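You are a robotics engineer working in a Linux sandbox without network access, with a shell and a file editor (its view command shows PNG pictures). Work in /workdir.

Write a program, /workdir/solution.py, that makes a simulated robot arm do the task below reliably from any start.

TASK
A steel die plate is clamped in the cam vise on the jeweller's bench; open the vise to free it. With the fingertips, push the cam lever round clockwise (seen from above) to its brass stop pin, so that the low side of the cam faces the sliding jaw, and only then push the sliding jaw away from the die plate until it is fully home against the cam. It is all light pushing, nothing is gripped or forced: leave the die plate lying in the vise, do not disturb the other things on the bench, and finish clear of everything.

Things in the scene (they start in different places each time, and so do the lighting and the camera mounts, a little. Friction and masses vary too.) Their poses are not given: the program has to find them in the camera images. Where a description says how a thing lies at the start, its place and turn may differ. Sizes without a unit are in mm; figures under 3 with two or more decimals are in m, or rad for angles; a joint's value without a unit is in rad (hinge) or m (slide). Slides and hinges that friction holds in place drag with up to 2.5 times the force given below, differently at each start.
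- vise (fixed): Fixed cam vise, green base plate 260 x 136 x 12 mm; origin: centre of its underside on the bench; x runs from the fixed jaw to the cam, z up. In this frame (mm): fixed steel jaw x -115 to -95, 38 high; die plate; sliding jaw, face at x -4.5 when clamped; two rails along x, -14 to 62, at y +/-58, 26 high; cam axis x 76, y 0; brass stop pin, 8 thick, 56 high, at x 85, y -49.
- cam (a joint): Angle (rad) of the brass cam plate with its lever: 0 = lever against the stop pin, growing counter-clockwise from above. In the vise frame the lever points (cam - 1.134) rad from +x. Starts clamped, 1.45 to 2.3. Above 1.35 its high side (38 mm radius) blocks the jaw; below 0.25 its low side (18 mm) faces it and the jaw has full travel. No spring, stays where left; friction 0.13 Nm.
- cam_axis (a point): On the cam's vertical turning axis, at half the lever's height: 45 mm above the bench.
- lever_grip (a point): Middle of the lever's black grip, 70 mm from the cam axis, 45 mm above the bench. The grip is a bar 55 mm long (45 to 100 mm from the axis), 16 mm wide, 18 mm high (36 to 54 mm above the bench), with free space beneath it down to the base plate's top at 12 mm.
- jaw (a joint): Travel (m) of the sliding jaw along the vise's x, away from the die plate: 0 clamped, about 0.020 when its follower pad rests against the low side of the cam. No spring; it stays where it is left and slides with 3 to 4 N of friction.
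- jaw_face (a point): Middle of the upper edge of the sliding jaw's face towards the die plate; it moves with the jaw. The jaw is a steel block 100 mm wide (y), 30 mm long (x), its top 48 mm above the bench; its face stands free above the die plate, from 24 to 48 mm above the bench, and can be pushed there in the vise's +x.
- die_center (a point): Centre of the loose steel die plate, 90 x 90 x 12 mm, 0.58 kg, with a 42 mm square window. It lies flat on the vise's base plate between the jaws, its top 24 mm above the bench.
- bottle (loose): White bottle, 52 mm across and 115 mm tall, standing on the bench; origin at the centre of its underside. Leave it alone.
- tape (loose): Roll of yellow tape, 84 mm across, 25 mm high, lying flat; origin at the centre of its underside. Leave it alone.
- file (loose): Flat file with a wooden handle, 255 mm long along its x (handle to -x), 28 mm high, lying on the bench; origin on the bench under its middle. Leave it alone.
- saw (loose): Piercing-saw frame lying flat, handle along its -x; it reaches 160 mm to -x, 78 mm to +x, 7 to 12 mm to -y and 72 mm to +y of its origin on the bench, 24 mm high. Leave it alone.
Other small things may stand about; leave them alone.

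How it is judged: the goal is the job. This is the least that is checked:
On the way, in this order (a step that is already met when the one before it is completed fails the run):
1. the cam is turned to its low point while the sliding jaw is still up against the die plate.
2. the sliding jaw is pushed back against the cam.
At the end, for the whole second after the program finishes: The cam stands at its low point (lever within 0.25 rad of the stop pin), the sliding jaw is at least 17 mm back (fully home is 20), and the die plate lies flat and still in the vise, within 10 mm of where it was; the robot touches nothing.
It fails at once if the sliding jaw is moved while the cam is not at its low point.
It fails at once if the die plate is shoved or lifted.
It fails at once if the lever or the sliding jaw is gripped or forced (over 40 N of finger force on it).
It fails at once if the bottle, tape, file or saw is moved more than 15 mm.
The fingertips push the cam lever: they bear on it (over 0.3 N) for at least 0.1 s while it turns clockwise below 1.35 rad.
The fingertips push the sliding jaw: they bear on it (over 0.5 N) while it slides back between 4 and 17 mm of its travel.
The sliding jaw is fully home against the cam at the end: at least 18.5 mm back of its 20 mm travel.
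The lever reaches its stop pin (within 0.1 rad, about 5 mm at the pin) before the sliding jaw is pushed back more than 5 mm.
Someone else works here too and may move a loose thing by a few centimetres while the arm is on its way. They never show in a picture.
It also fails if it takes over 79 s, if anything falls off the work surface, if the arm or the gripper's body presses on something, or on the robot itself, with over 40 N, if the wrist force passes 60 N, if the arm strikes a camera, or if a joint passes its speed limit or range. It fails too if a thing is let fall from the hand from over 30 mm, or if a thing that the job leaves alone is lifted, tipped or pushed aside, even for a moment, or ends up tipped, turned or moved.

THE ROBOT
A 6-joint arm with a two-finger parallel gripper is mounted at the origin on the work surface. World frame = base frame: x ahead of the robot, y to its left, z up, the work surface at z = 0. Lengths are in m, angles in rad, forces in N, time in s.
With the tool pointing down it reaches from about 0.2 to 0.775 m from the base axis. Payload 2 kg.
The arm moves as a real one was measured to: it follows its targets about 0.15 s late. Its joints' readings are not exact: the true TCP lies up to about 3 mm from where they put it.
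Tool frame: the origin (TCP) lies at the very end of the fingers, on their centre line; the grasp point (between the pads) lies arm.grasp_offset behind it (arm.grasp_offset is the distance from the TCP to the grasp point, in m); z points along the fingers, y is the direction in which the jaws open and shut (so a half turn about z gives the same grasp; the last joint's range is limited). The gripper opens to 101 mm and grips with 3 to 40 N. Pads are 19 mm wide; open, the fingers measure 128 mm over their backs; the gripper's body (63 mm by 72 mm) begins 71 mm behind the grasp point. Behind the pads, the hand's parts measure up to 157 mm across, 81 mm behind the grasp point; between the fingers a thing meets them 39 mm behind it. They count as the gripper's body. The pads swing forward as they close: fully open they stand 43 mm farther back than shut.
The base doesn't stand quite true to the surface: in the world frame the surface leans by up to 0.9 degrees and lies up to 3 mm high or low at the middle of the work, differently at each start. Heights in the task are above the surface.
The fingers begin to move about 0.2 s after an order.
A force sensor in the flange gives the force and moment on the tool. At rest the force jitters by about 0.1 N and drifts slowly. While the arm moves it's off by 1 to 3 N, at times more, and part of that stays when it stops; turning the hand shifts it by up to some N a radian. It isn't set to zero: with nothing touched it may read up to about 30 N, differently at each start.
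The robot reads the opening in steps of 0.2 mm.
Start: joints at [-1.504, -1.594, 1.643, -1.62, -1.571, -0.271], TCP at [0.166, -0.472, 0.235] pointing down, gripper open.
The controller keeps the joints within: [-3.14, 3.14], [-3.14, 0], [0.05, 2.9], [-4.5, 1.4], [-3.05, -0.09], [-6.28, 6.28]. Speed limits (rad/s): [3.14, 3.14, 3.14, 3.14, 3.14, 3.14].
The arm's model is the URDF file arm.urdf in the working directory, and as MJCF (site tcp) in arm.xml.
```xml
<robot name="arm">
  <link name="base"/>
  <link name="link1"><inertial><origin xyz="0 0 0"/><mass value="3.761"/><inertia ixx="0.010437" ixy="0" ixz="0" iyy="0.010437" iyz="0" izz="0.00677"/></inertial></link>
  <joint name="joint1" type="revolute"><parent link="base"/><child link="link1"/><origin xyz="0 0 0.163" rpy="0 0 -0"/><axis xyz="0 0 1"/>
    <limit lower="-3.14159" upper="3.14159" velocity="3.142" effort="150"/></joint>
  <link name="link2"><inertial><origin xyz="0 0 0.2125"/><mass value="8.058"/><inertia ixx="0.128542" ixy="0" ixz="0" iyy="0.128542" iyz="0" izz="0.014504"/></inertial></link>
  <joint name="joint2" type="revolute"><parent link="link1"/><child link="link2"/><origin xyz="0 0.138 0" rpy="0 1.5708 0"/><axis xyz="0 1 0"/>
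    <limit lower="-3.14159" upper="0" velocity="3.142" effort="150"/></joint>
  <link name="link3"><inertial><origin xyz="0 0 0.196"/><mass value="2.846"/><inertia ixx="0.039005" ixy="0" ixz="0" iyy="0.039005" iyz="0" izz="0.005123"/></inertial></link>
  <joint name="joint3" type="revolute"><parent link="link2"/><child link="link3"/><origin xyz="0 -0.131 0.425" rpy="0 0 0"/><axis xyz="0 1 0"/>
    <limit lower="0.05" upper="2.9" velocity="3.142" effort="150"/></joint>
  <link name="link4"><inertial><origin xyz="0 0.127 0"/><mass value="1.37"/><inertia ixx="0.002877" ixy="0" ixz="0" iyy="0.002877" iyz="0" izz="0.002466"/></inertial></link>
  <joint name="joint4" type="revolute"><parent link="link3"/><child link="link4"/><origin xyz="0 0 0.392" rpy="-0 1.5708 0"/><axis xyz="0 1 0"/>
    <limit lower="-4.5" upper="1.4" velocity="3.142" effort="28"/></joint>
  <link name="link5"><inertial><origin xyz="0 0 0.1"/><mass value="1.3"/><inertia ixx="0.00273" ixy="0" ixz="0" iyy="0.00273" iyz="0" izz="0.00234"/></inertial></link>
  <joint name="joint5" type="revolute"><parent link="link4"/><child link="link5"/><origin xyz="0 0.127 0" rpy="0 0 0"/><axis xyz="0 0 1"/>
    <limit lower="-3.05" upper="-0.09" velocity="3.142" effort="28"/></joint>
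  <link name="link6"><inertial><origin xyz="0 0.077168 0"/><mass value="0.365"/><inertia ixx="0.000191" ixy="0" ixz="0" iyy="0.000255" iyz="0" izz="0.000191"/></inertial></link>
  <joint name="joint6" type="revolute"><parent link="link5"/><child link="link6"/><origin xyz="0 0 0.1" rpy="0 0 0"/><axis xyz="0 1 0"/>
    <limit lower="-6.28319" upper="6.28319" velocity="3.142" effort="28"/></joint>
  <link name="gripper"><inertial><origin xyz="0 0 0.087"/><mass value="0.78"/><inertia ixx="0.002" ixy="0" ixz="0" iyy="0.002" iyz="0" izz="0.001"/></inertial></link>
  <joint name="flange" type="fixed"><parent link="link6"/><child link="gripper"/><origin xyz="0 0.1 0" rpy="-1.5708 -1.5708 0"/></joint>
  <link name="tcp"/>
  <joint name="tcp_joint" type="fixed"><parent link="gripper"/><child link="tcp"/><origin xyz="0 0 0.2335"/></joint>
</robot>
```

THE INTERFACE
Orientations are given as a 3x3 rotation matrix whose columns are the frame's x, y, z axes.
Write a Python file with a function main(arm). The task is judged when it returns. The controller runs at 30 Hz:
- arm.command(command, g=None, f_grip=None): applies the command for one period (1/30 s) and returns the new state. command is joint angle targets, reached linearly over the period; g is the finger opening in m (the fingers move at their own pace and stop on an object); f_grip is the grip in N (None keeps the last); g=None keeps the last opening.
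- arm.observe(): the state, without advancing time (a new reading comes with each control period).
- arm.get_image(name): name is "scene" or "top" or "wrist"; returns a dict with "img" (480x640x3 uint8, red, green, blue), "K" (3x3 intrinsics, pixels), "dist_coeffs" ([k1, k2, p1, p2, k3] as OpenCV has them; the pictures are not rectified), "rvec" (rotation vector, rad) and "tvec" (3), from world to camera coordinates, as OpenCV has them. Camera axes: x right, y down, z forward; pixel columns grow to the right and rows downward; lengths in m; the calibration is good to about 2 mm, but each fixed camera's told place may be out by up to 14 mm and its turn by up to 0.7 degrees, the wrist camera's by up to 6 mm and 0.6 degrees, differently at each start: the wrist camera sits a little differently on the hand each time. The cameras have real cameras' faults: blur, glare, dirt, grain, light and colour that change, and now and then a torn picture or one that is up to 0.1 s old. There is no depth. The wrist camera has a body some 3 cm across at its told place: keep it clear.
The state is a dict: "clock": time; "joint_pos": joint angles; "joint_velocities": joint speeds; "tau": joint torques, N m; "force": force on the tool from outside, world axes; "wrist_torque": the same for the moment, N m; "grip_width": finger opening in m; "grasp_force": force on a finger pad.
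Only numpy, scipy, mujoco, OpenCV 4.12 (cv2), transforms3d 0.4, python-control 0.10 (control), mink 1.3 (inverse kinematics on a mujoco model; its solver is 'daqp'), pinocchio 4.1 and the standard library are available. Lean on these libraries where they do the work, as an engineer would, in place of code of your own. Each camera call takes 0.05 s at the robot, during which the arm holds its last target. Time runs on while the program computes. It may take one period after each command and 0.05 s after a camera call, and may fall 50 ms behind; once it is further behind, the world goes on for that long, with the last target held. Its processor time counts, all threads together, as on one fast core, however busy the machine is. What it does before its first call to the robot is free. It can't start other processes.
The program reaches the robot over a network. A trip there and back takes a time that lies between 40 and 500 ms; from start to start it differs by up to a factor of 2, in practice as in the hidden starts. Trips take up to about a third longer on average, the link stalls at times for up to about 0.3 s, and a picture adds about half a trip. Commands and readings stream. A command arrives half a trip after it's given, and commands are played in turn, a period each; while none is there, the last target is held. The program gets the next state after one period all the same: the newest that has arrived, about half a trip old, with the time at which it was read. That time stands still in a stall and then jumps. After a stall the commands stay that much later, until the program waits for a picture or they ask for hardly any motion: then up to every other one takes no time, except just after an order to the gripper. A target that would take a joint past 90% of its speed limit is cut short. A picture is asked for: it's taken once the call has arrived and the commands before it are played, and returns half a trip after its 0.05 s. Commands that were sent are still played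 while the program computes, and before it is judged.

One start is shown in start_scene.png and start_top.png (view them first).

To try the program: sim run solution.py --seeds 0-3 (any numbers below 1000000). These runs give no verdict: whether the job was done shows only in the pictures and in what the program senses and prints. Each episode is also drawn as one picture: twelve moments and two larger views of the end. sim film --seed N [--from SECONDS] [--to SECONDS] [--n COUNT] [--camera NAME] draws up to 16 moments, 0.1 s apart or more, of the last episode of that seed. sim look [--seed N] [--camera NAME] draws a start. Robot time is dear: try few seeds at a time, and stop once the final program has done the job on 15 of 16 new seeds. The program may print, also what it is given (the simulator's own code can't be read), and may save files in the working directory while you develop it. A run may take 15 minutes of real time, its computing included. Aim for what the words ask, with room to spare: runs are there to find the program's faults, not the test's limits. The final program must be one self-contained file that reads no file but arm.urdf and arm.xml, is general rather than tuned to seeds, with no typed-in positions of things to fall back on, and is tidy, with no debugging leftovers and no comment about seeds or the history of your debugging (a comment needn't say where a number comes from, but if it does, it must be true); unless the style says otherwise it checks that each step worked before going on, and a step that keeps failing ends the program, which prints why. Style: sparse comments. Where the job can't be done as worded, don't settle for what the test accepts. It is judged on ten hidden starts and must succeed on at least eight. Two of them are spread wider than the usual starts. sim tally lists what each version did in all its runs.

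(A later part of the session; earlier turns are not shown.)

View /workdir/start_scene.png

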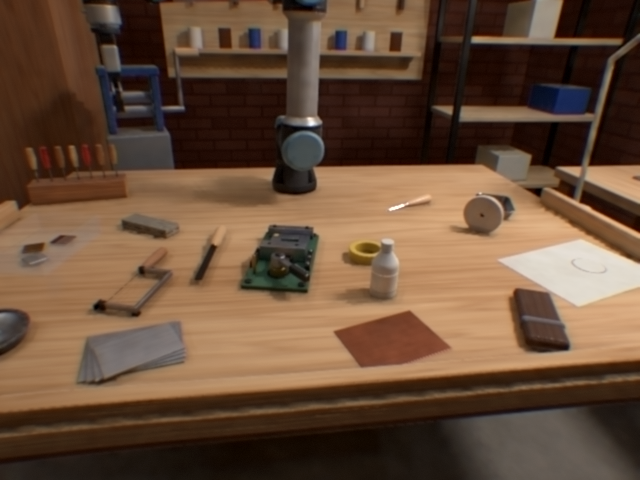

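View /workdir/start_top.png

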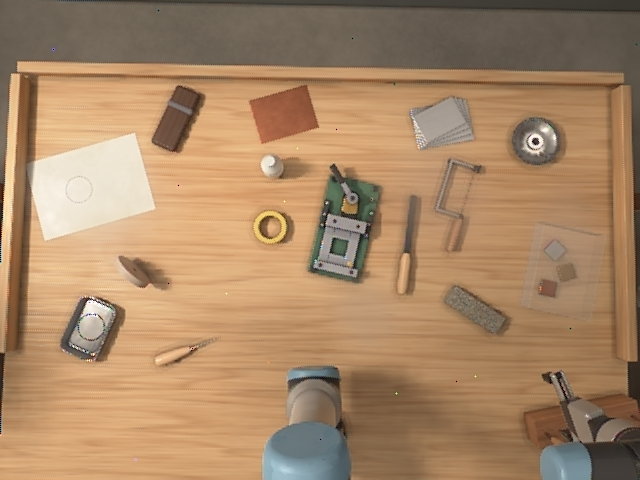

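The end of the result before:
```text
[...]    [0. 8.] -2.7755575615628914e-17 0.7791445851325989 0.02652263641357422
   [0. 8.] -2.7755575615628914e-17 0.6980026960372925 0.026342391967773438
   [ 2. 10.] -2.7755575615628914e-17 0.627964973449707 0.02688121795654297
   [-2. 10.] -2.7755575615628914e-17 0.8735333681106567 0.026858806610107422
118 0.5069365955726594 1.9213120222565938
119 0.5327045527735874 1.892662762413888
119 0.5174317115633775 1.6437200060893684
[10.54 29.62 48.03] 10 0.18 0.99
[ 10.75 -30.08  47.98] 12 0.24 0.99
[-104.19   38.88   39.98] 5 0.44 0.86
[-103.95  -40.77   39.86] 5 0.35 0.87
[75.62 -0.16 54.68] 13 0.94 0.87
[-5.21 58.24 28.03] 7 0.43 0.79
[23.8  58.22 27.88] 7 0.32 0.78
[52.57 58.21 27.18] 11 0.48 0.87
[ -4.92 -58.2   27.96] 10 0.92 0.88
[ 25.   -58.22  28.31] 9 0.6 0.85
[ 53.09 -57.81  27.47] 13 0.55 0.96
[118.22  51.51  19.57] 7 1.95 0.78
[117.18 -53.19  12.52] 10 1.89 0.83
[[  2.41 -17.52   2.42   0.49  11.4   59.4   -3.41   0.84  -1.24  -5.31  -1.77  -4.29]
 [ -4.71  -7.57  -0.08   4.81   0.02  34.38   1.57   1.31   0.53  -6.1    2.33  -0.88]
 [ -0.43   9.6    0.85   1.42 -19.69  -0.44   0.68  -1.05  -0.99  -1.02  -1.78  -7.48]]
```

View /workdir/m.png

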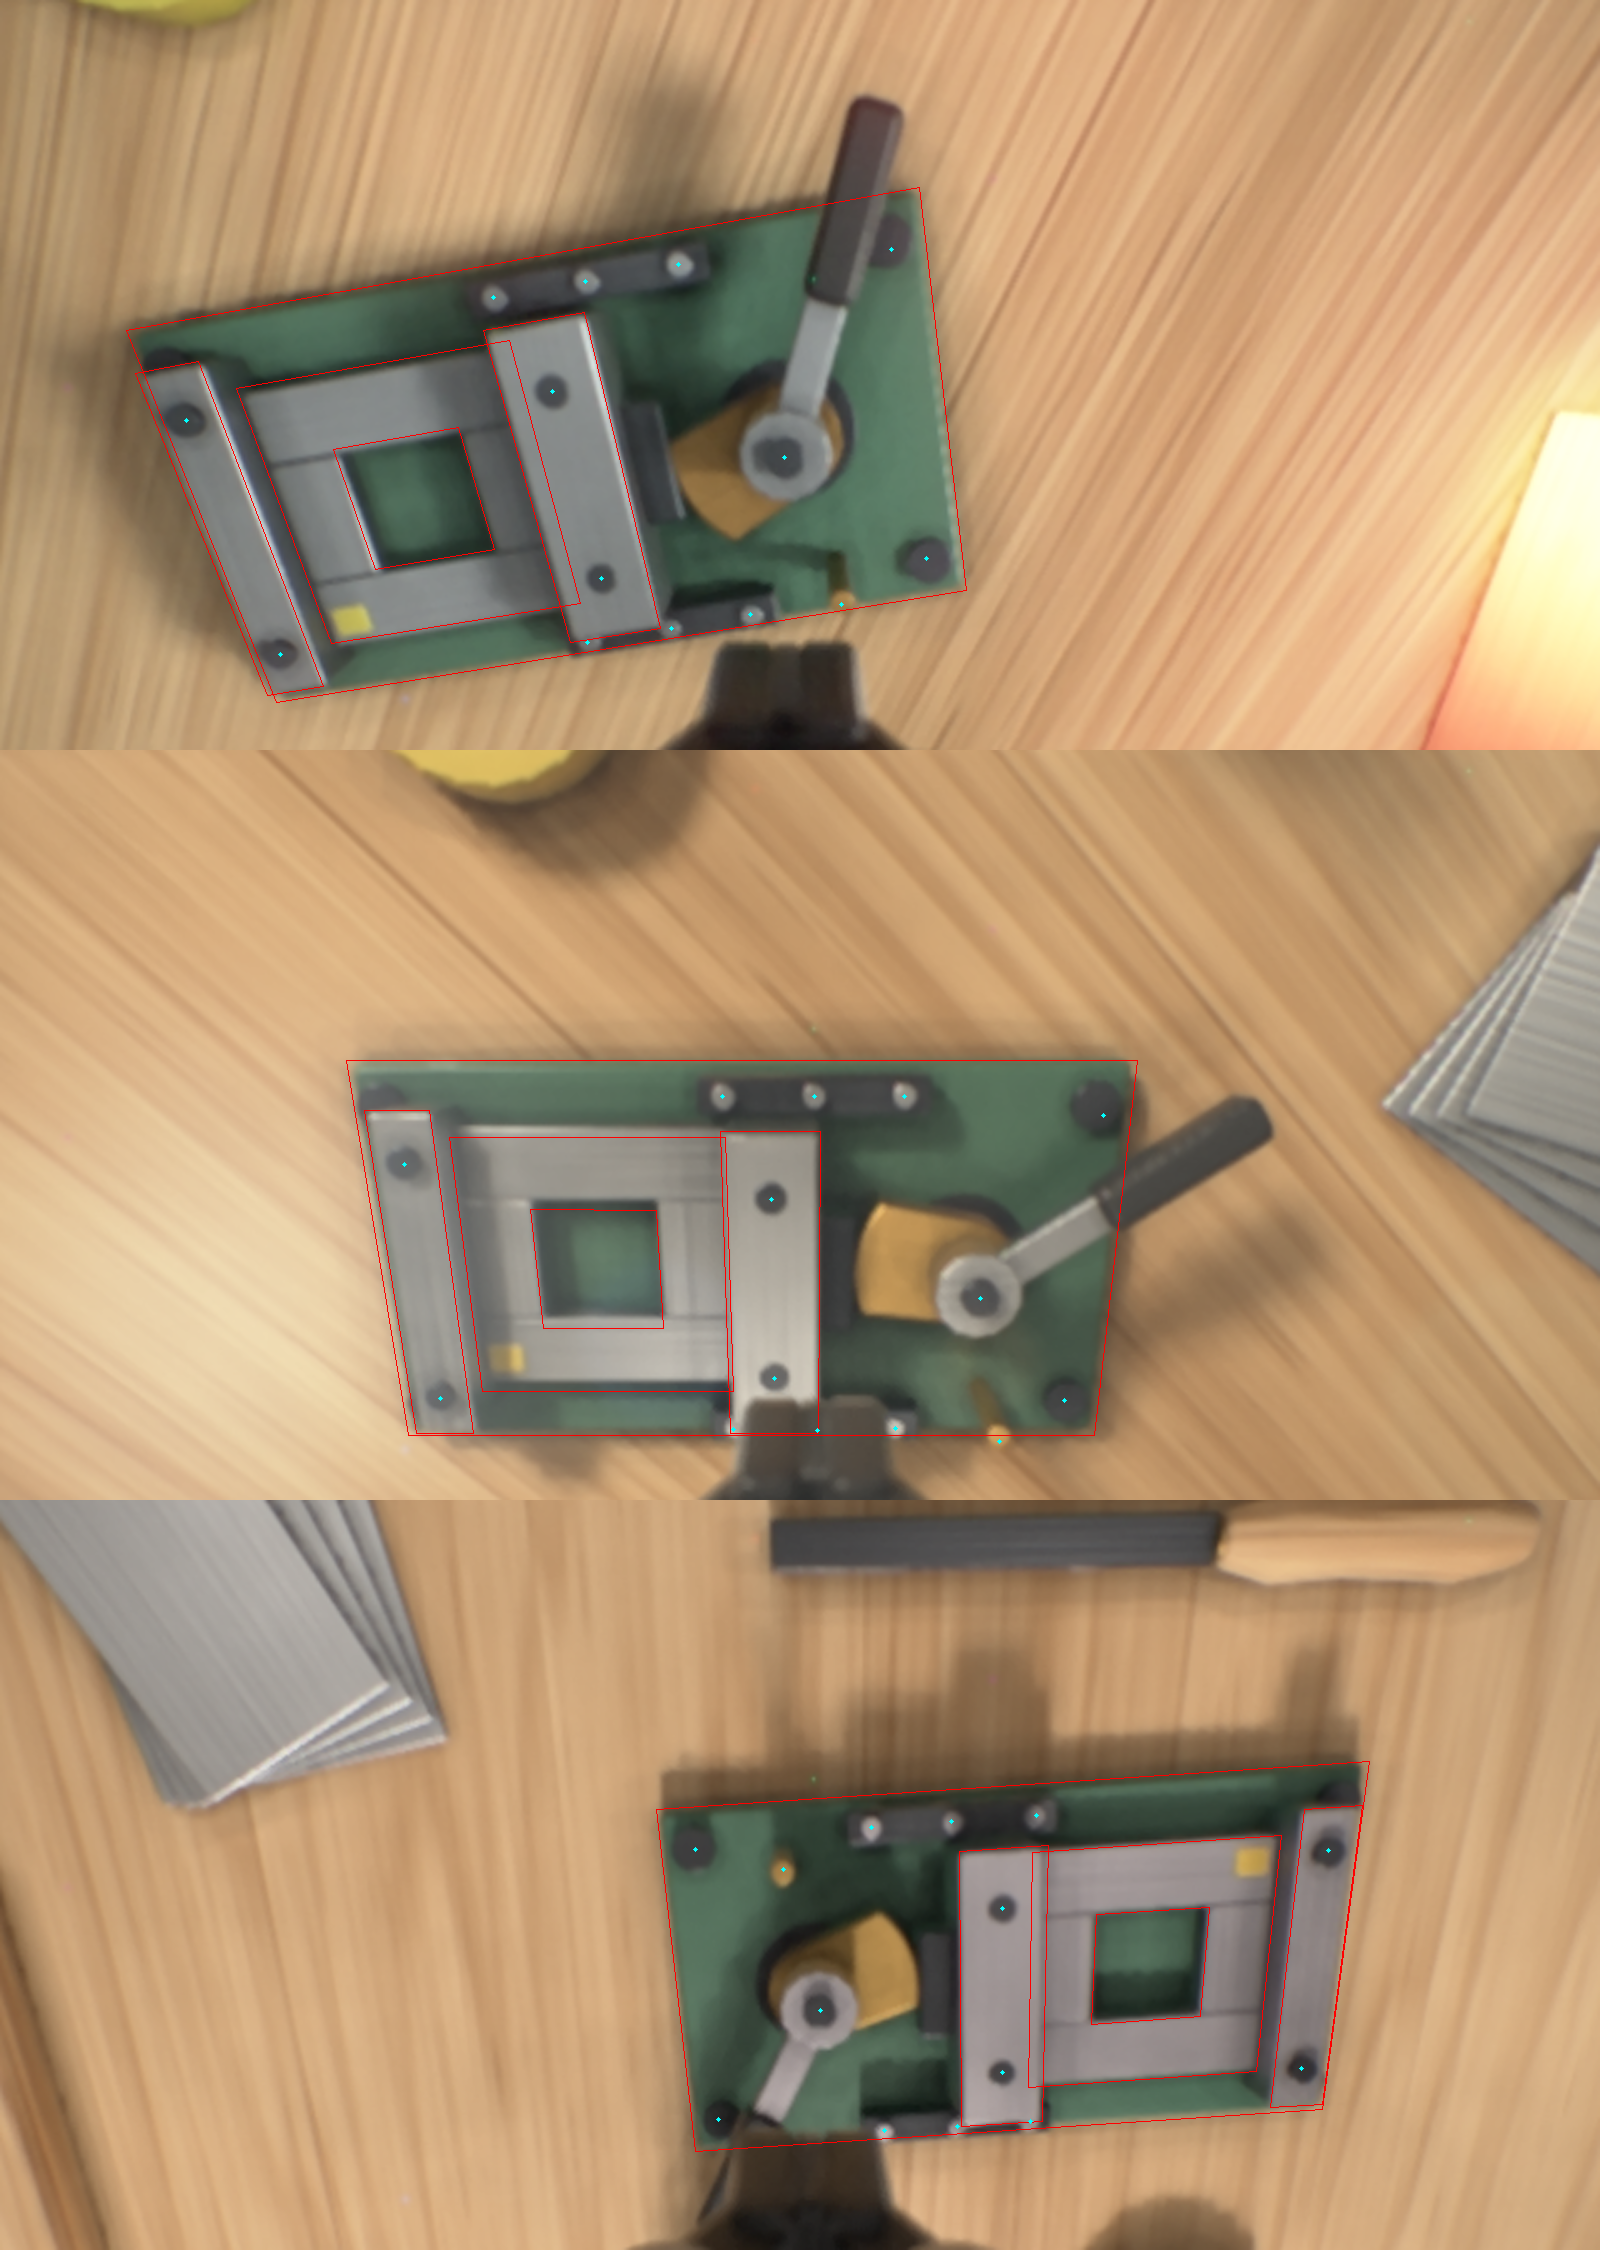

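```bash
cd /workdir; cat > solution.py <<'E'
"""Open the cam vise: push the lever round to its stop pin, then push the sliding jaw home."""
import cv2
import mink
import mujoco
import numpy as np
from scipy.optimize import least_squares
from scipy.spatial.transform import Rotation

MM = 1e-3
DT = 1 / 30

# The vise, in its own frame.
CAM_AXIS = np.array([76, 0, 0]) * MM
LEVER_AT_PIN = -1.134
GRIP_RADIUS, GRIP_HALF_WIDTH = 70 * MM, 8 * MM
GRIP_BOTTOM, GRIP_TOP = 36 * MM, 54 * MM
JAW_FACE, JAW_TRAVEL = -4.5 * MM, 20 * MM
DIE_CENTRE = np.array([-50, 0, 24]) * MM
# Seen from above: x0, x1, y0, y1 (mm) and greenness, on a bench of -1.
PLAN = [(-130, 130, -68, 68, 1), (-115, -95, -55, 55, 0), (-95, -4, -45, 45, 0),
        (-71, -29, -21, 21, 1), (-4, 26, -50, 50, 0), (-14, 62, 52, 64, 0),
        (-14, 62, -64, -52, 0), (26, 92, -18, 18, -0.5)]
# Screw heads: x, y, z, radius (mm); bright (1) or dark (-1); rides on the sliding jaw.
SCREWS = np.array([(10.5, y, 48, 4.5, -1, 1) for y in (-30, 30)]
                  + [(-105, y, 40, 5, -1, 0) for y in (-40, 40)]
                  + [(76, 0, 55, 5.5, -1, 0)]
                  + [(x, y, 28, 3.5, 1, 0) for x in (-5, 24, 53) for y in (-58, 58)])
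SCREW_POS, SCREW_RADIUS = SCREWS[:, :3] * MM, SCREWS[:, 3] * MM
SCREW_SHADE, ON_JAW = SCREWS[:, 4], SCREWS[:, 5] > 0

FINGER_HALF_WIDTH = 9.5 * MM
FINGER_ROW = 248  # the shut fingers hide the wrist picture below about this row
TRAVEL_HEIGHT = 170 * MM
LEVER_PUSH_HEIGHT, JAW_PUSH_HEIGHT = 38 * MM, 36 * MM
STAND_OFF = 8 * MM
CREEP_SPEED = 1.5 * MM
STOP_FORCE = 6.0  # rise above the sliding friction that marks a hard stop
CAM_TOLERANCE, JAW_TOLERANCE = 0.06, 1.0 * MM
TRIES = 3


class Failure(Exception):
    pass


def pose(pos=(0, 0, 0), rotvec=(0, 0, 0)):
    T = np.eye(4)
    T[:3, :3] = Rotation.from_rotvec(np.ravel(rotvec)).as_matrix()
    T[:3, 3] = np.ravel(pos)
    return T


def apply(T, points):
    return np.asarray(points) @ T[:3, :3].T + T[:3, 3]


def heading(T):
    return np.arctan2(T[1, 0], T[0, 0])


class View:
    """An undistorted picture. Each T maps the frame being looked at to the camera's."""

    def __init__(self, shot, rows=None):
        self.K = np.array(shot["K"])
        img = cv2.undistort(cv2.medianBlur(shot["img"], 3), self.K, np.array(shot["dist_coeffs"]))
        img = img[:rows].astype(np.float32)
        red, green, _ = cv2.split(cv2.GaussianBlur(img, (0, 0), 0.8))
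        self.light = img[..., 1].copy()
        self.greenness = np.clip((green - red) / (green + red + 20), -0.12, 0.12)
        self.told = pose(shot["tvec"], shot["rvec"])

    def project(self, T, points):
        rays = apply(T, points) @ self.K.T
        return rays[..., :2] / rays[..., 2:]

    def sample(self, T, points):
        pixels = self.project(T, points).astype(np.float32)
        return cv2.remap(self.light, pixels, None, cv2.INTER_LINEAR, borderValue=np.nan)

    def plan(self, img, T, centre, half, step):
        """The level plane through centre, as a square of 2 * half + 1 cells; NaN where unseen."""
        x, y, z = centre
        grid = [[step, 0, x - half * step], [0, step, y - half * step], [0, 0, z], [0, 0, 1]]
        return cv2.warpPerspective(img, self.K @ T[:3] @ grid, (2 * half + 1,) * 2,
                                   flags=cv2.INTER_LINEAR | cv2.WARP_INVERSE_MAP, borderValue=np.nan)

    def find_patch(self, img, T, centre, patch, reach, step):
        """The point within reach of centre, at its height, where patch matches; else None."""
        n = int(reach / step)
        plan = self.plan(img, T, centre, len(patch) // 2 + n, step)
        if np.isnan(plan).any():
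            return None
        score = cv2.matchTemplate(plan, patch.astype(np.float32), cv2.TM_CCOEFF_NORMED)
        _, best, _, (i, j) = cv2.minMaxLoc(score)
        if best < 0.6 or not (0 < i < 2 * n and 0 < j < 2 * n):
            return None
        fine = [0.5 * (a - c) / (a - 2 * b + c - 1e-9)
                for a, b, c in (score[j, i - 1:i + 2], score[j - 1:j + 2, i])]
        return centre + step * np.array([i - n + fine[0], j - n + fine[1], 0])


def find_plate(view, guess, reach, turns, step):
    """The vise's rough pose in the world, searched for round guess; else None."""
    half, n = int(0.16 / step), int(reach / step)
    plan = view.plan(view.greenness, view.told @ guess, (0, 0, 12 * MM), half + n, step)
    plan = np.nan_to_num(plan, nan=-0.08)
    v, u = np.mgrid[-half:half + 1, -half:half + 1] * step / MM
    matches = []
    for turn in turns:
        x, y = u * np.cos(turn) + v * np.sin(turn), v * np.cos(turn) - u * np.sin(turn)
        template = np.full(x.shape, -1, np.float32)
        for x0, x1, y0, y1, value in PLAN:
            template[(x > x0) & (x < x1) & (y > y0) & (y < y1)] = value
        score = cv2.matchTemplate(plan, cv2.GaussianBlur(template, (0, 0), 0.8), cv2.TM_CCOEFF_NORMED)
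        _, best, _, (i, j) = cv2.minMaxLoc(score)
        matches.append((best, (i - n) * step, (j - n) * step, turn))
    best, x, y, turn = max(matches)
    return guess @ pose((x, y, 0), (0, 0, turn)) if best > 0.55 else None


def find_screws(view, T, reach, jaw=0.0):
    """Pixels of the screw heads that can be seen, by their index."""
    step, found = 0.5 * MM, {}
    for k, centre in enumerate(SCREW_POS + np.outer(ON_JAW, (jaw, 0, 0))):
        half = int((SCREW_RADIUS[k] + 3 * MM) / step)
        distance = np.hypot(*np.mgrid[-half:half + 1, -half:half + 1]) * step
        disc = SCREW_SHADE[k] * np.tanh((SCREW_RADIUS[k] - distance) / MM)
        point = view.find_patch(view.light, T, centre, disc, reach, step)
        if point is not None:
            found[k] = view.project(T, point)
    return found


def fit_screws(sightings, camera_poses, prior):
    """Fit the corrections x, whose spread is prior; camera_poses(x) gives a T for each sighting.

    Also returns how many screws of each sighting agree with the fit."""
    def errors(x):
        return [view.project(T, SCREW_POS[list(found)]) - np.reshape(list(found.values()), (-1, 2))
                for (view, found), T in zip(sightings, camera_poses(x))]

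    def residuals(scaled):
        return np.r_[np.vstack(errors(scaled * prior)).ravel() / 0.5, scaled]

    x = least_squares(residuals, np.zeros(len(prior)), loss="soft_l1", ftol=1e-4).x * prior
    return x, [int((np.linalg.norm(e, axis=1) < 2).sum()) for e in errors(x)]


def measure_cam(view, T):
    """The cam angle at which the dark grip's outline fits best; else None."""
    angles = np.arange(-0.3, 2.7, 0.005)
    turn = angles + LEVER_AT_PIN
    along = np.stack([np.cos(turn), np.sin(turn), 0 * turn], -1)
    across = np.stack([-np.sin(turn), np.cos(turn), 0 * turn], -1)
    eye = np.linalg.inv(T)[:3, 3] - CAM_AXIS
    shrink = (eye[2] - GRIP_TOP) / (eye[2] - GRIP_BOTTOM)
    spine = CAM_AXIS + (0, 0, GRIP_TOP) + along[:, None] * np.linspace(50, 92, 22)[:, None] * MM

    def strip(offset):
        return np.log(view.sample(T, spine + (across * offset[:, None])[:, None]) + 10)

    contrast = []
    for side in (-1, 1):
        eye_side = side * across @ eye
        edge = np.maximum(GRIP_HALF_WIDTH, eye_side + (GRIP_HALF_WIDTH - eye_side) * shrink)
        rise = strip(side * (edge + 1.5 * MM)) - strip(side * (edge - 2.5 * MM))
        contrast.append(np.nan_to_num(np.clip(rise, -0.1, 0.6)).mean(axis=1))
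    score = np.sum(contrast, axis=0) + np.min(contrast, axis=0)
    if score.max() < 0.3:
        return None
    near = (np.abs(angles - angles[score.argmax()]) < 0.08) & (score > 0.7 * score.max())
    return np.average(angles[near], weights=score[near] - 0.7 * score.max())


def measure_jaw(view, T):
    """The jaw's travel, from its two screws; else None."""
    step = 0.5 * MM
    distance = np.hypot(*np.mgrid[-15:16, -15:16]) * step
    travel = []
    for centre, radius in zip(SCREW_POS[ON_JAW], SCREW_RADIUS[ON_JAW]):
        point = view.find_patch(view.light, T, centre + (JAW_TRAVEL / 2, 0, 0),
                                np.tanh((distance - radius) / MM), 14 * MM, step)
        if point is not None and abs(point[1] - centre[1]) < 2 * MM:
            travel.append(point[0] - centre[0])
    return np.mean(travel) if travel and np.ptp(travel) < 1.5 * MM else None


def measure_die(view, T):
    """The die plate's centre, from the green base that shows in its window; else None."""
    window = np.abs(np.mgrid[-30:31, -30:31]).max(axis=0) <= 21
    return view.find_patch(view.greenness, T, DIE_CENTRE, window, 14 * MM, MM)


class Hand:
    """Moves the shut fingers, pointing down. A place is (x, y, z, yaw) in the world."""

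    def __init__(self, arm):
        self.config = mink.Configuration(mujoco.MjModel.from_xml_path("arm.xml"))
        self.task = mink.FrameTask("tcp", "site", position_cost=1.0, orientation_cost=1.0)
        self.arm = arm
        self.state = arm.observe()
        self.joints = np.array(self.state["joint_pos"])
        tcp = self.tcp(self.joints)
        self.place = np.r_[tcp[:3, 3], heading(tcp)]
        self.forces = [self.state["force"]]

    def tcp(self, joints):
        self.config.update(joints)
        return self.config.get_transform_frame_to_world("tcp", "site").as_matrix()

    def solve(self, place):
        target = pose(place[:3], (0, 0, place[3])) @ pose(rotvec=(np.pi, 0, 0))
        self.task.set_target(mink.SE3.from_matrix(target))
        self.config.update(self.joints)
        for _ in range(10):
            self.config.integrate_inplace(mink.solve_ik(self.config, [self.task], 1.0, "daqp", 1e-8), 1.0)
            if np.linalg.norm(self.task.compute_error(self.config)) < 1e-5:
                return self.config.q.copy()
        raise Failure(f"{np.round(place[:3], 3)} is out of reach")

    def tick(self, place=None):
        """Command one period; True if a new reading came back."""
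        if place is not None:
            self.joints, self.place = self.solve(place), place
        before = self.state["clock"]
        self.state = self.arm.command(self.joints, g=0.0, f_grip=30.0)
        fresh = self.state["clock"] > before
        if fresh:
            self.forces = self.forces[-2:] + [self.state["force"]]
        return fresh

    def force(self):
        return np.mean(self.forces, axis=0)

    def lag(self):
        """How far the TCP, as last read, is from its target."""
        return np.linalg.norm(self.tcp(self.state["joint_pos"])[:3, 3] - self.place[:3])

    def settle(self):
        still = 0
        for _ in range(60):
            if self.tick():
                arrived = np.abs(self.state["joint_pos"] - self.joints).max() < 1e-3
                still = still + 1 if arrived and np.abs(self.state["joint_velocities"]).max() < 0.01 else 0
            if still == 4:
                return

    def follow(self, path, start, end, duration, max_force=np.inf):
        """Ease along path(s) from start to end; False if cut short by max_force."""
        zero, n = self.force(), max(12, int(duration / DT))
        for i in range(1, n + 1):
            self.tick(path(start + (end - start) * (1 - np.cos(np.pi * i / n)) / 2))
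            if np.linalg.norm(self.force() - zero) > max_force:
                return False
        return True

    def move(self, place, speed=0.25, max_force=np.inf):
        start, shift = self.place, place - self.place
        duration = max(np.linalg.norm(shift[:3]) / speed, abs(shift[3]) / 1.2)
        return self.follow(lambda s: start + s * shift, 0, 1, duration, max_force)

    def rise(self):
        if self.place[2] < TRAVEL_HEIGHT - 20 * MM:
            self.move(np.r_[self.place[:2], TRAVEL_HEIGHT, self.place[3]], 0.15)

    def descend(self, place):
        self.move(np.r_[place[:2], TRAVEL_HEIGHT, place[3]])
        self.move(place + (0, 0, 30 * MM, 0), 0.12)
        self.settle()
        zero = self.force()
        free = self.move(place, 0.025, max_force=8.0)
        if free:
            self.settle()
        if not free or np.linalg.norm(self.force() - zero) > 8.0:
            raise Failure("the fingers met something on the way down")

    def push(self, path, start, near, beyond, speed):
        """Push along path(s), s in m: briskly to near, then creep until a hard stop or beyond."""
        zero = self.force()

        def resistance(s):
            direction = (path(s + MM) - path(s))[:3]
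            return (zero - self.force()) @ direction / np.linalg.norm(direction)

        s = start
        try:
            if not self.follow(path, start, near, (near - start) / speed, max_force=20.0):
                raise Failure("the push met too much resistance")
            self.settle()
            s, drag = near, resistance(near)
            while s < beyond:
                s += CREEP_SPEED * DT
                self.tick(path(s))
                if resistance(s) > drag + STOP_FORCE:
                    break
        finally:
            self.follow(path, s, s - STAND_OFF, 0.5)


class Job:
    def __init__(self, arm):
        self.arm, self.hand = arm, Hand(arm)
        self.vise = None
        self.mount = np.eye(4)

    def place(self, point, turn):
        """The hand's place for a point and a yaw in the vise's frame."""
        return np.r_[apply(self.vise, point), heading(self.vise) + turn]

    def look_from(self, turn):
        back = 45 * MM if abs(turn) > 1 else 70 * MM
        point = np.array([30 * MM - back * np.cos(turn), -back * np.sin(turn), TRAVEL_HEIGHT])
        self.hand.move(self.place(point, turn))
        self.hand.settle()

    def wrist_view(self):
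        return View(self.arm.get_image("wrist"), FINGER_ROW)

    def find_vise(self):
        for _ in range(TRIES):
            self.vise = find_plate(View(self.arm.get_image("top")), pose((0.5, 0, 0)), 0.45,
                                   np.arange(-np.pi, np.pi, 0.08), 5 * MM)
            if self.vise is not None:
                return
        raise Failure("no vise in the top picture")

    def sight_screws(self):
        for _ in range(TRIES):
            view = self.wrist_view()
            vise = find_plate(view, self.vise, 50 * MM, np.arange(-0.15, 0.16, 0.025), 2 * MM)
            if vise is not None:
                found = find_screws(view, view.told @ vise, 8 * MM)
                if len(found) >= 6:
                    self.vise = vise
                    return view, found
        raise Failure("the wrist camera can't make out the vise")

    def survey(self):
        """Views from opposite sides separate the vise's pose from the camera's mounting error."""
        sightings = []
        for turn in (np.pi / 2, -np.pi / 2):
            self.look_from(turn)
            sightings += [self.sight_screws() for _ in range(2)]
        rough = self.vise
        prior = np.array([0.02, 0.02, 0.004, 0.01, 0.01, 0.05] + [0.003] * 3 + [0.006] * 3)

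        def camera_poses(x):
            mount, vise = pose(x[6:9], x[9:]), rough @ pose(x[:3], x[3:6])
            return [mount @ view.told @ vise for view, _ in sightings]

        x, _ = fit_screws(sightings, camera_poses, prior)
        sightings = [(view, find_screws(view, T, 4 * MM)) for (view, _), T in zip(sightings, camera_poses(x))]
        x, agreeing = fit_screws(sightings, camera_poses, prior)
        if min(max(agreeing[:2]), max(agreeing[2:])) < 6:
            raise Failure("the wrist pictures disagree on where the vise is")
        self.vise, self.mount = rough @ pose(x[:3], x[3:6]), pose(x[6:9], x[9:])
        return [view for view, _ in sightings]

    def read(self, view):
        """Cam angle, jaw travel and die centre in one picture; None if any is unclear."""
        T = self.mount @ view.told @ self.vise
        found = {k: pixel for k, pixel in find_screws(view, T, 4 * MM).items() if not ON_JAW[k]}
        x, (agreeing,) = fit_screws([(view, found)], lambda x: [T @ pose(x[:3], x[3:])],
                                    np.array([0.001] * 3 + [0.003] * 3))
        T = T @ pose(x[:3], x[3:])
        reading = measure_cam(view, T), measure_jaw(view, T), measure_die(view, T)
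        return reading if agreeing >= 5 and all(r is not None for r in reading) else None

    def inspect(self, views=()):
        """A reading on which two pictures agree; new ones are taken if views don't give it."""
        views, readings = list(views), []
        for attempt in range(len(views) + 2 * TRIES):
            reading = self.read(views.pop() if views else self.wrist_view())
            if reading is None:
                continue
            for other in readings:
                if abs(reading[0] - other[0]) < 0.04 and abs(reading[1] - other[1]) < MM:
                    return [(a + b) / 2 for a, b in zip(reading, other)]
            readings.append(reading)
        raise Failure("can't read the lever, jaw and die plate in the wrist pictures")

    def push_lever(self, cam):
        # s: arc of the grip's middle, clockwise, 0 at the pin. The fingers' flat side stays on the grip.
        def path(s):
            turn = LEVER_AT_PIN - s / GRIP_RADIUS
            tip = apply(pose(CAM_AXIS, (0, 0, turn)),
                        (GRIP_RADIUS, GRIP_HALF_WIDTH + FINGER_HALF_WIDTH, LEVER_PUSH_HEIGHT))
            return self.place(tip, turn - np.pi / 2)

        start = -cam * GRIP_RADIUS - STAND_OFF
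        self.hand.descend(path(start))
        self.hand.push(path, start, -5 * MM, 4 * MM, 0.025)
        self.hand.rise()

    def push_jaw(self, jaw):
        # s: travel of the jaw, 0 when home.
        def path(s):
            return self.place((JAW_FACE + JAW_TRAVEL + s - FINGER_HALF_WIDTH, 0, JAW_PUSH_HEIGHT), 0.0)

        start = jaw - JAW_TRAVEL - STAND_OFF
        self.hand.descend(path(start))
        self.hand.push(path, start, -4 * MM, 4 * MM, 0.01)
        self.hand.rise()

    def run(self):
        self.find_vise()
        cam, jaw, die_start = self.inspect(self.survey())
        print(f"start: cam {cam:.3f} rad, jaw {jaw / MM:.1f} mm")

        for _ in range(TRIES):
            self.push_lever(cam)
            self.look_from(-np.pi / 2)
            cam, jaw, die = self.inspect()
            print(f"lever pushed: cam {cam:.3f} rad, jaw {jaw / MM:.1f} mm")
            if cam < CAM_TOLERANCE:
                break
        else:
            raise Failure("the lever won't reach its stop pin")

        for _ in range(TRIES):
            self.push_jaw(jaw)
            self.look_from(-np.pi / 2)
            cam, jaw, die = self.inspect()
            print(f"jaw pushed: cam {cam:.3f} rad, jaw {jaw / MM:.1f} mm")
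            if jaw > JAW_TRAVEL - JAW_TOLERANCE:
                break
        else:
            raise Failure("the jaw won't go fully home")

        shift = np.linalg.norm(die - die_start)
        if shift > 5 * MM:
            raise Failure(f"the die plate has moved {shift / MM:.0f} mm")
        print(f"done: vise open, die plate within {shift / MM:.1f} mm of where it was")


def main(arm):
    job = Job(arm)
    try:
        job.run()
    except Failure as failure:
        print(f"stopped: {failure}")
        job.hand.rise()
E
cat > wrap.py <<'E'

import pickle,time
_main=main
class Rec:
    def __init__(s,a): s.a=a; s.log=[]; s.shots=[]; s.marks=[]
    def observe(s): return s.a.observe()
    def command(s,q,g=None,f_grip=None):
        st=s.a.command(q,g=g,f_grip=f_grip); s.log.append((np.array(q),st)); return st
    def get_image(s,n):
        i=s.a.get_image(n); s.shots.append((n,len(s.log),i)); return i
def main(arm):
    r=Rec(arm); J=[]
    init=Job.__init__
    def i2(s,a): init(s,a); J.append(s)
    Job.__init__=i2
    push=Hand.push
    def p2(s,*a,**k):
        n=len(r.log)
        try: return push(s,*a,**k)
        finally: r.marks.append((n,len(r.log)))
    Hand.push=p2
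    try: _main(r)
    finally:
        j=J[0]; name='d/r_%d_%d.pkl'%(j.vise[0,3]*1e3,j.vise[1,3]*1e3)
        print(name,'z',j.vise[2,3].round(4),'yaw',heading(j.vise).round(2),'mount',(j.mount[:3,3]*1e3).round(1),'shots',len(r.shots))
        pickle.dump(dict(log=r.log,shots=r.shots,marks=r.marks,vise=j.vise,mount=j.mount),open(name,'wb'))
E
cat > plot.py <<'E'
import pickle,sys,numpy as np,mujoco,cv2
m=mujoco.MjModel.from_xml_path('arm.xml');d=mujoco.MjData(m)
def fk(q):
    d.qpos[:]=q;mujoco.mj_kinematics(m,d);return d.site_xpos[0].copy(),d.site_xmat[0].reshape(3,3).copy()
def S(p,V,lever):
    l=(p-V[:3,3])@V[:3,:3]*1e3
    if lever: return -(np.arctan2(l[1],l[0]-76)-np.arctan2(17.5,70)+1.134)*70
    return l[0]-6
rows=[]
for f in sys.argv[1:]:
    o=pickle.load(open(f,'rb'));row=[]
    for a,b in o['marks'][:2]:
        lever=a==o['marks'][0][0]
        L=o['log'][a:b+25];F0=L[0][1]['force']
        sc=np.array([S(fk(q)[0],o['vise'],lever) for q,s in L]);sm=np.array([S(fk(s['joint_pos'])[0],o['vise'],lever) for q,s in L])
        F=np.array([(F0-s['force'])@fk(s['joint_pos'])[1] for q,s in L])
        im=np.full((330,900,3),255,np.uint8);x=np.arange(len(L))*900/len(L)
        for v in range(-10,26,5): cv2.line(im,(0,230-v*9),(900,230-v*9),(200,200,200) if v else (0,0,0))
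        for y,c in ((sc,(0,160,0)),(sm,(200,0,0)),(F[:,0],(0,0,255)),(F[:,1],(200,100,200)),(F[:,2],(0,180,220))):
            cv2.polylines(im,[np.int32(np.c_[x,np.clip(230-y*9,-10,400)])],False,c)
        cv2.putText(im,'%s %.1fs Fmax %.1f cmd %.2f meas %.2f'%(f,len(L)/30,F[:,0].max(),sc[:b-a].max(),sm[:b-a+10].max()),(5,20),0,.6,(0,0,0));row.append(im)
    while len(row)<2: row.append(np.full((330,900,3),255,np.uint8))
    rows.append(np.hstack(row))
cv2.imwrite('m.png',np.vstack(rows))
E
cat solution.py wrap.py > dev.py; sim run dev.py --seeds 1-2; python3 plot.py d/r_*
```

View /workdir/m.png

```text
seed 1: ran (48.12 s)
  peaks (forces smoothed over 0.04 s; joint_speed as a share of its limit): {'wrist_N': 21.4, 'joint_speed': 0.63}
  printed:
    start: cam 2.278 rad, jaw -0.1 mm
    lever pushed: cam -0.009 rad, jaw -0.2 mm
    jaw pushed: cam -0.010 rad, jaw 20.1 mm
    done: vise open, die plate within 0.7 mm of where it was
    d/r_431_1.pkl z 0.0027 yaw 0.6 mount [-3.2  3.6 -0.5] shots 9
seed 2: ran (44.1 s, 0.05 s of it while the program computed)
  peaks (forces smoothed over 0.04 s; joint_speed as a share of its limit): {'wrist_N': 22.92, 'joint_speed': 0.62}
  printed:
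    start: cam 1.713 rad, jaw 0.4 mm
    lever pushed: cam 0.008 rad, jaw 0.5 mm
    jaw pushed: cam 0.008 rad, jaw 20.9 mm
    done: vise open, die plate within 0.2 mm of where it was
    d/r_541_-136.pkl z -0.0014 yaw -0.78 mount [0.9 3.7 2.1] shots 9
seed 1 drawn, picture: /workdir/pics/film_6_1.png
seed 2 drawn, picture: /workdir/pics/film_6_2.png
2 run
```

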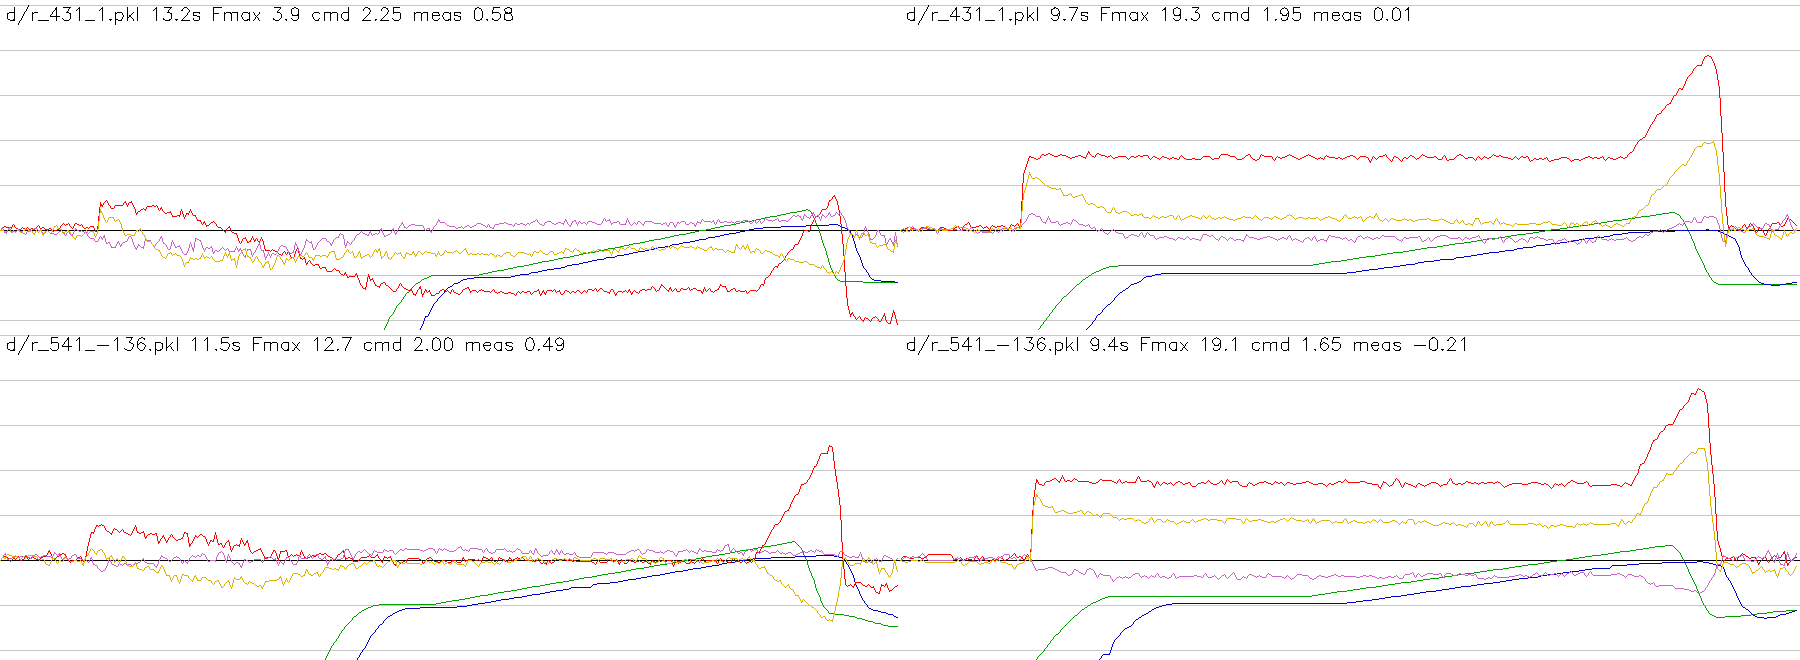

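View /workdir/pics/film_6_1.png

```bash
cd /workdir; sim film --seed 1 --from 13 --to 43 --n 16 --camera wrist
```

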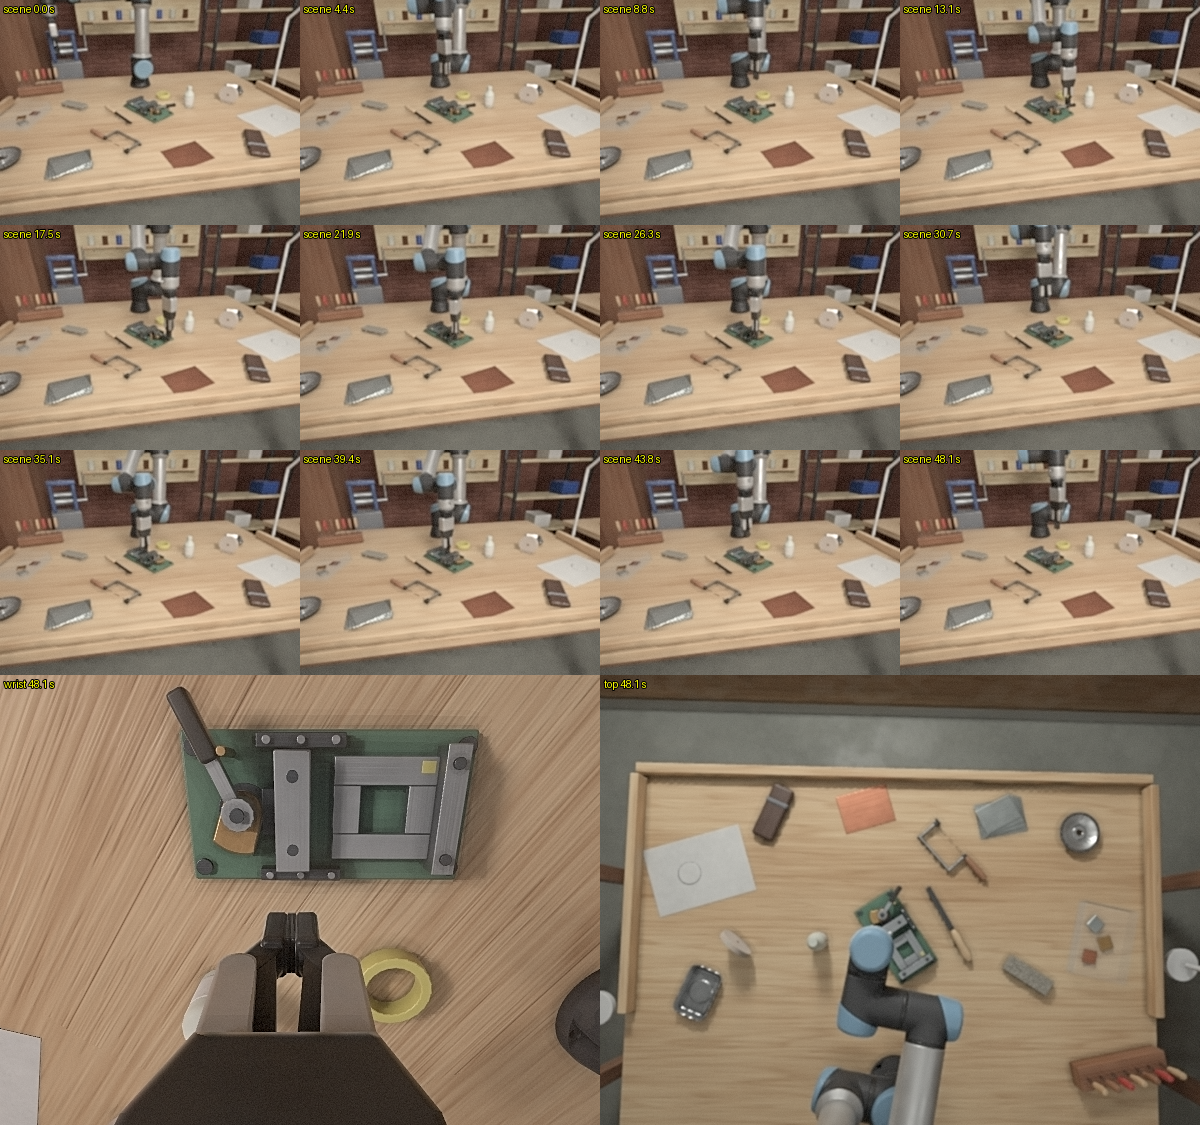

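```text
picture: /workdir/pics/part_0_1.png
```

View /workdir/pics/part_0_1.png

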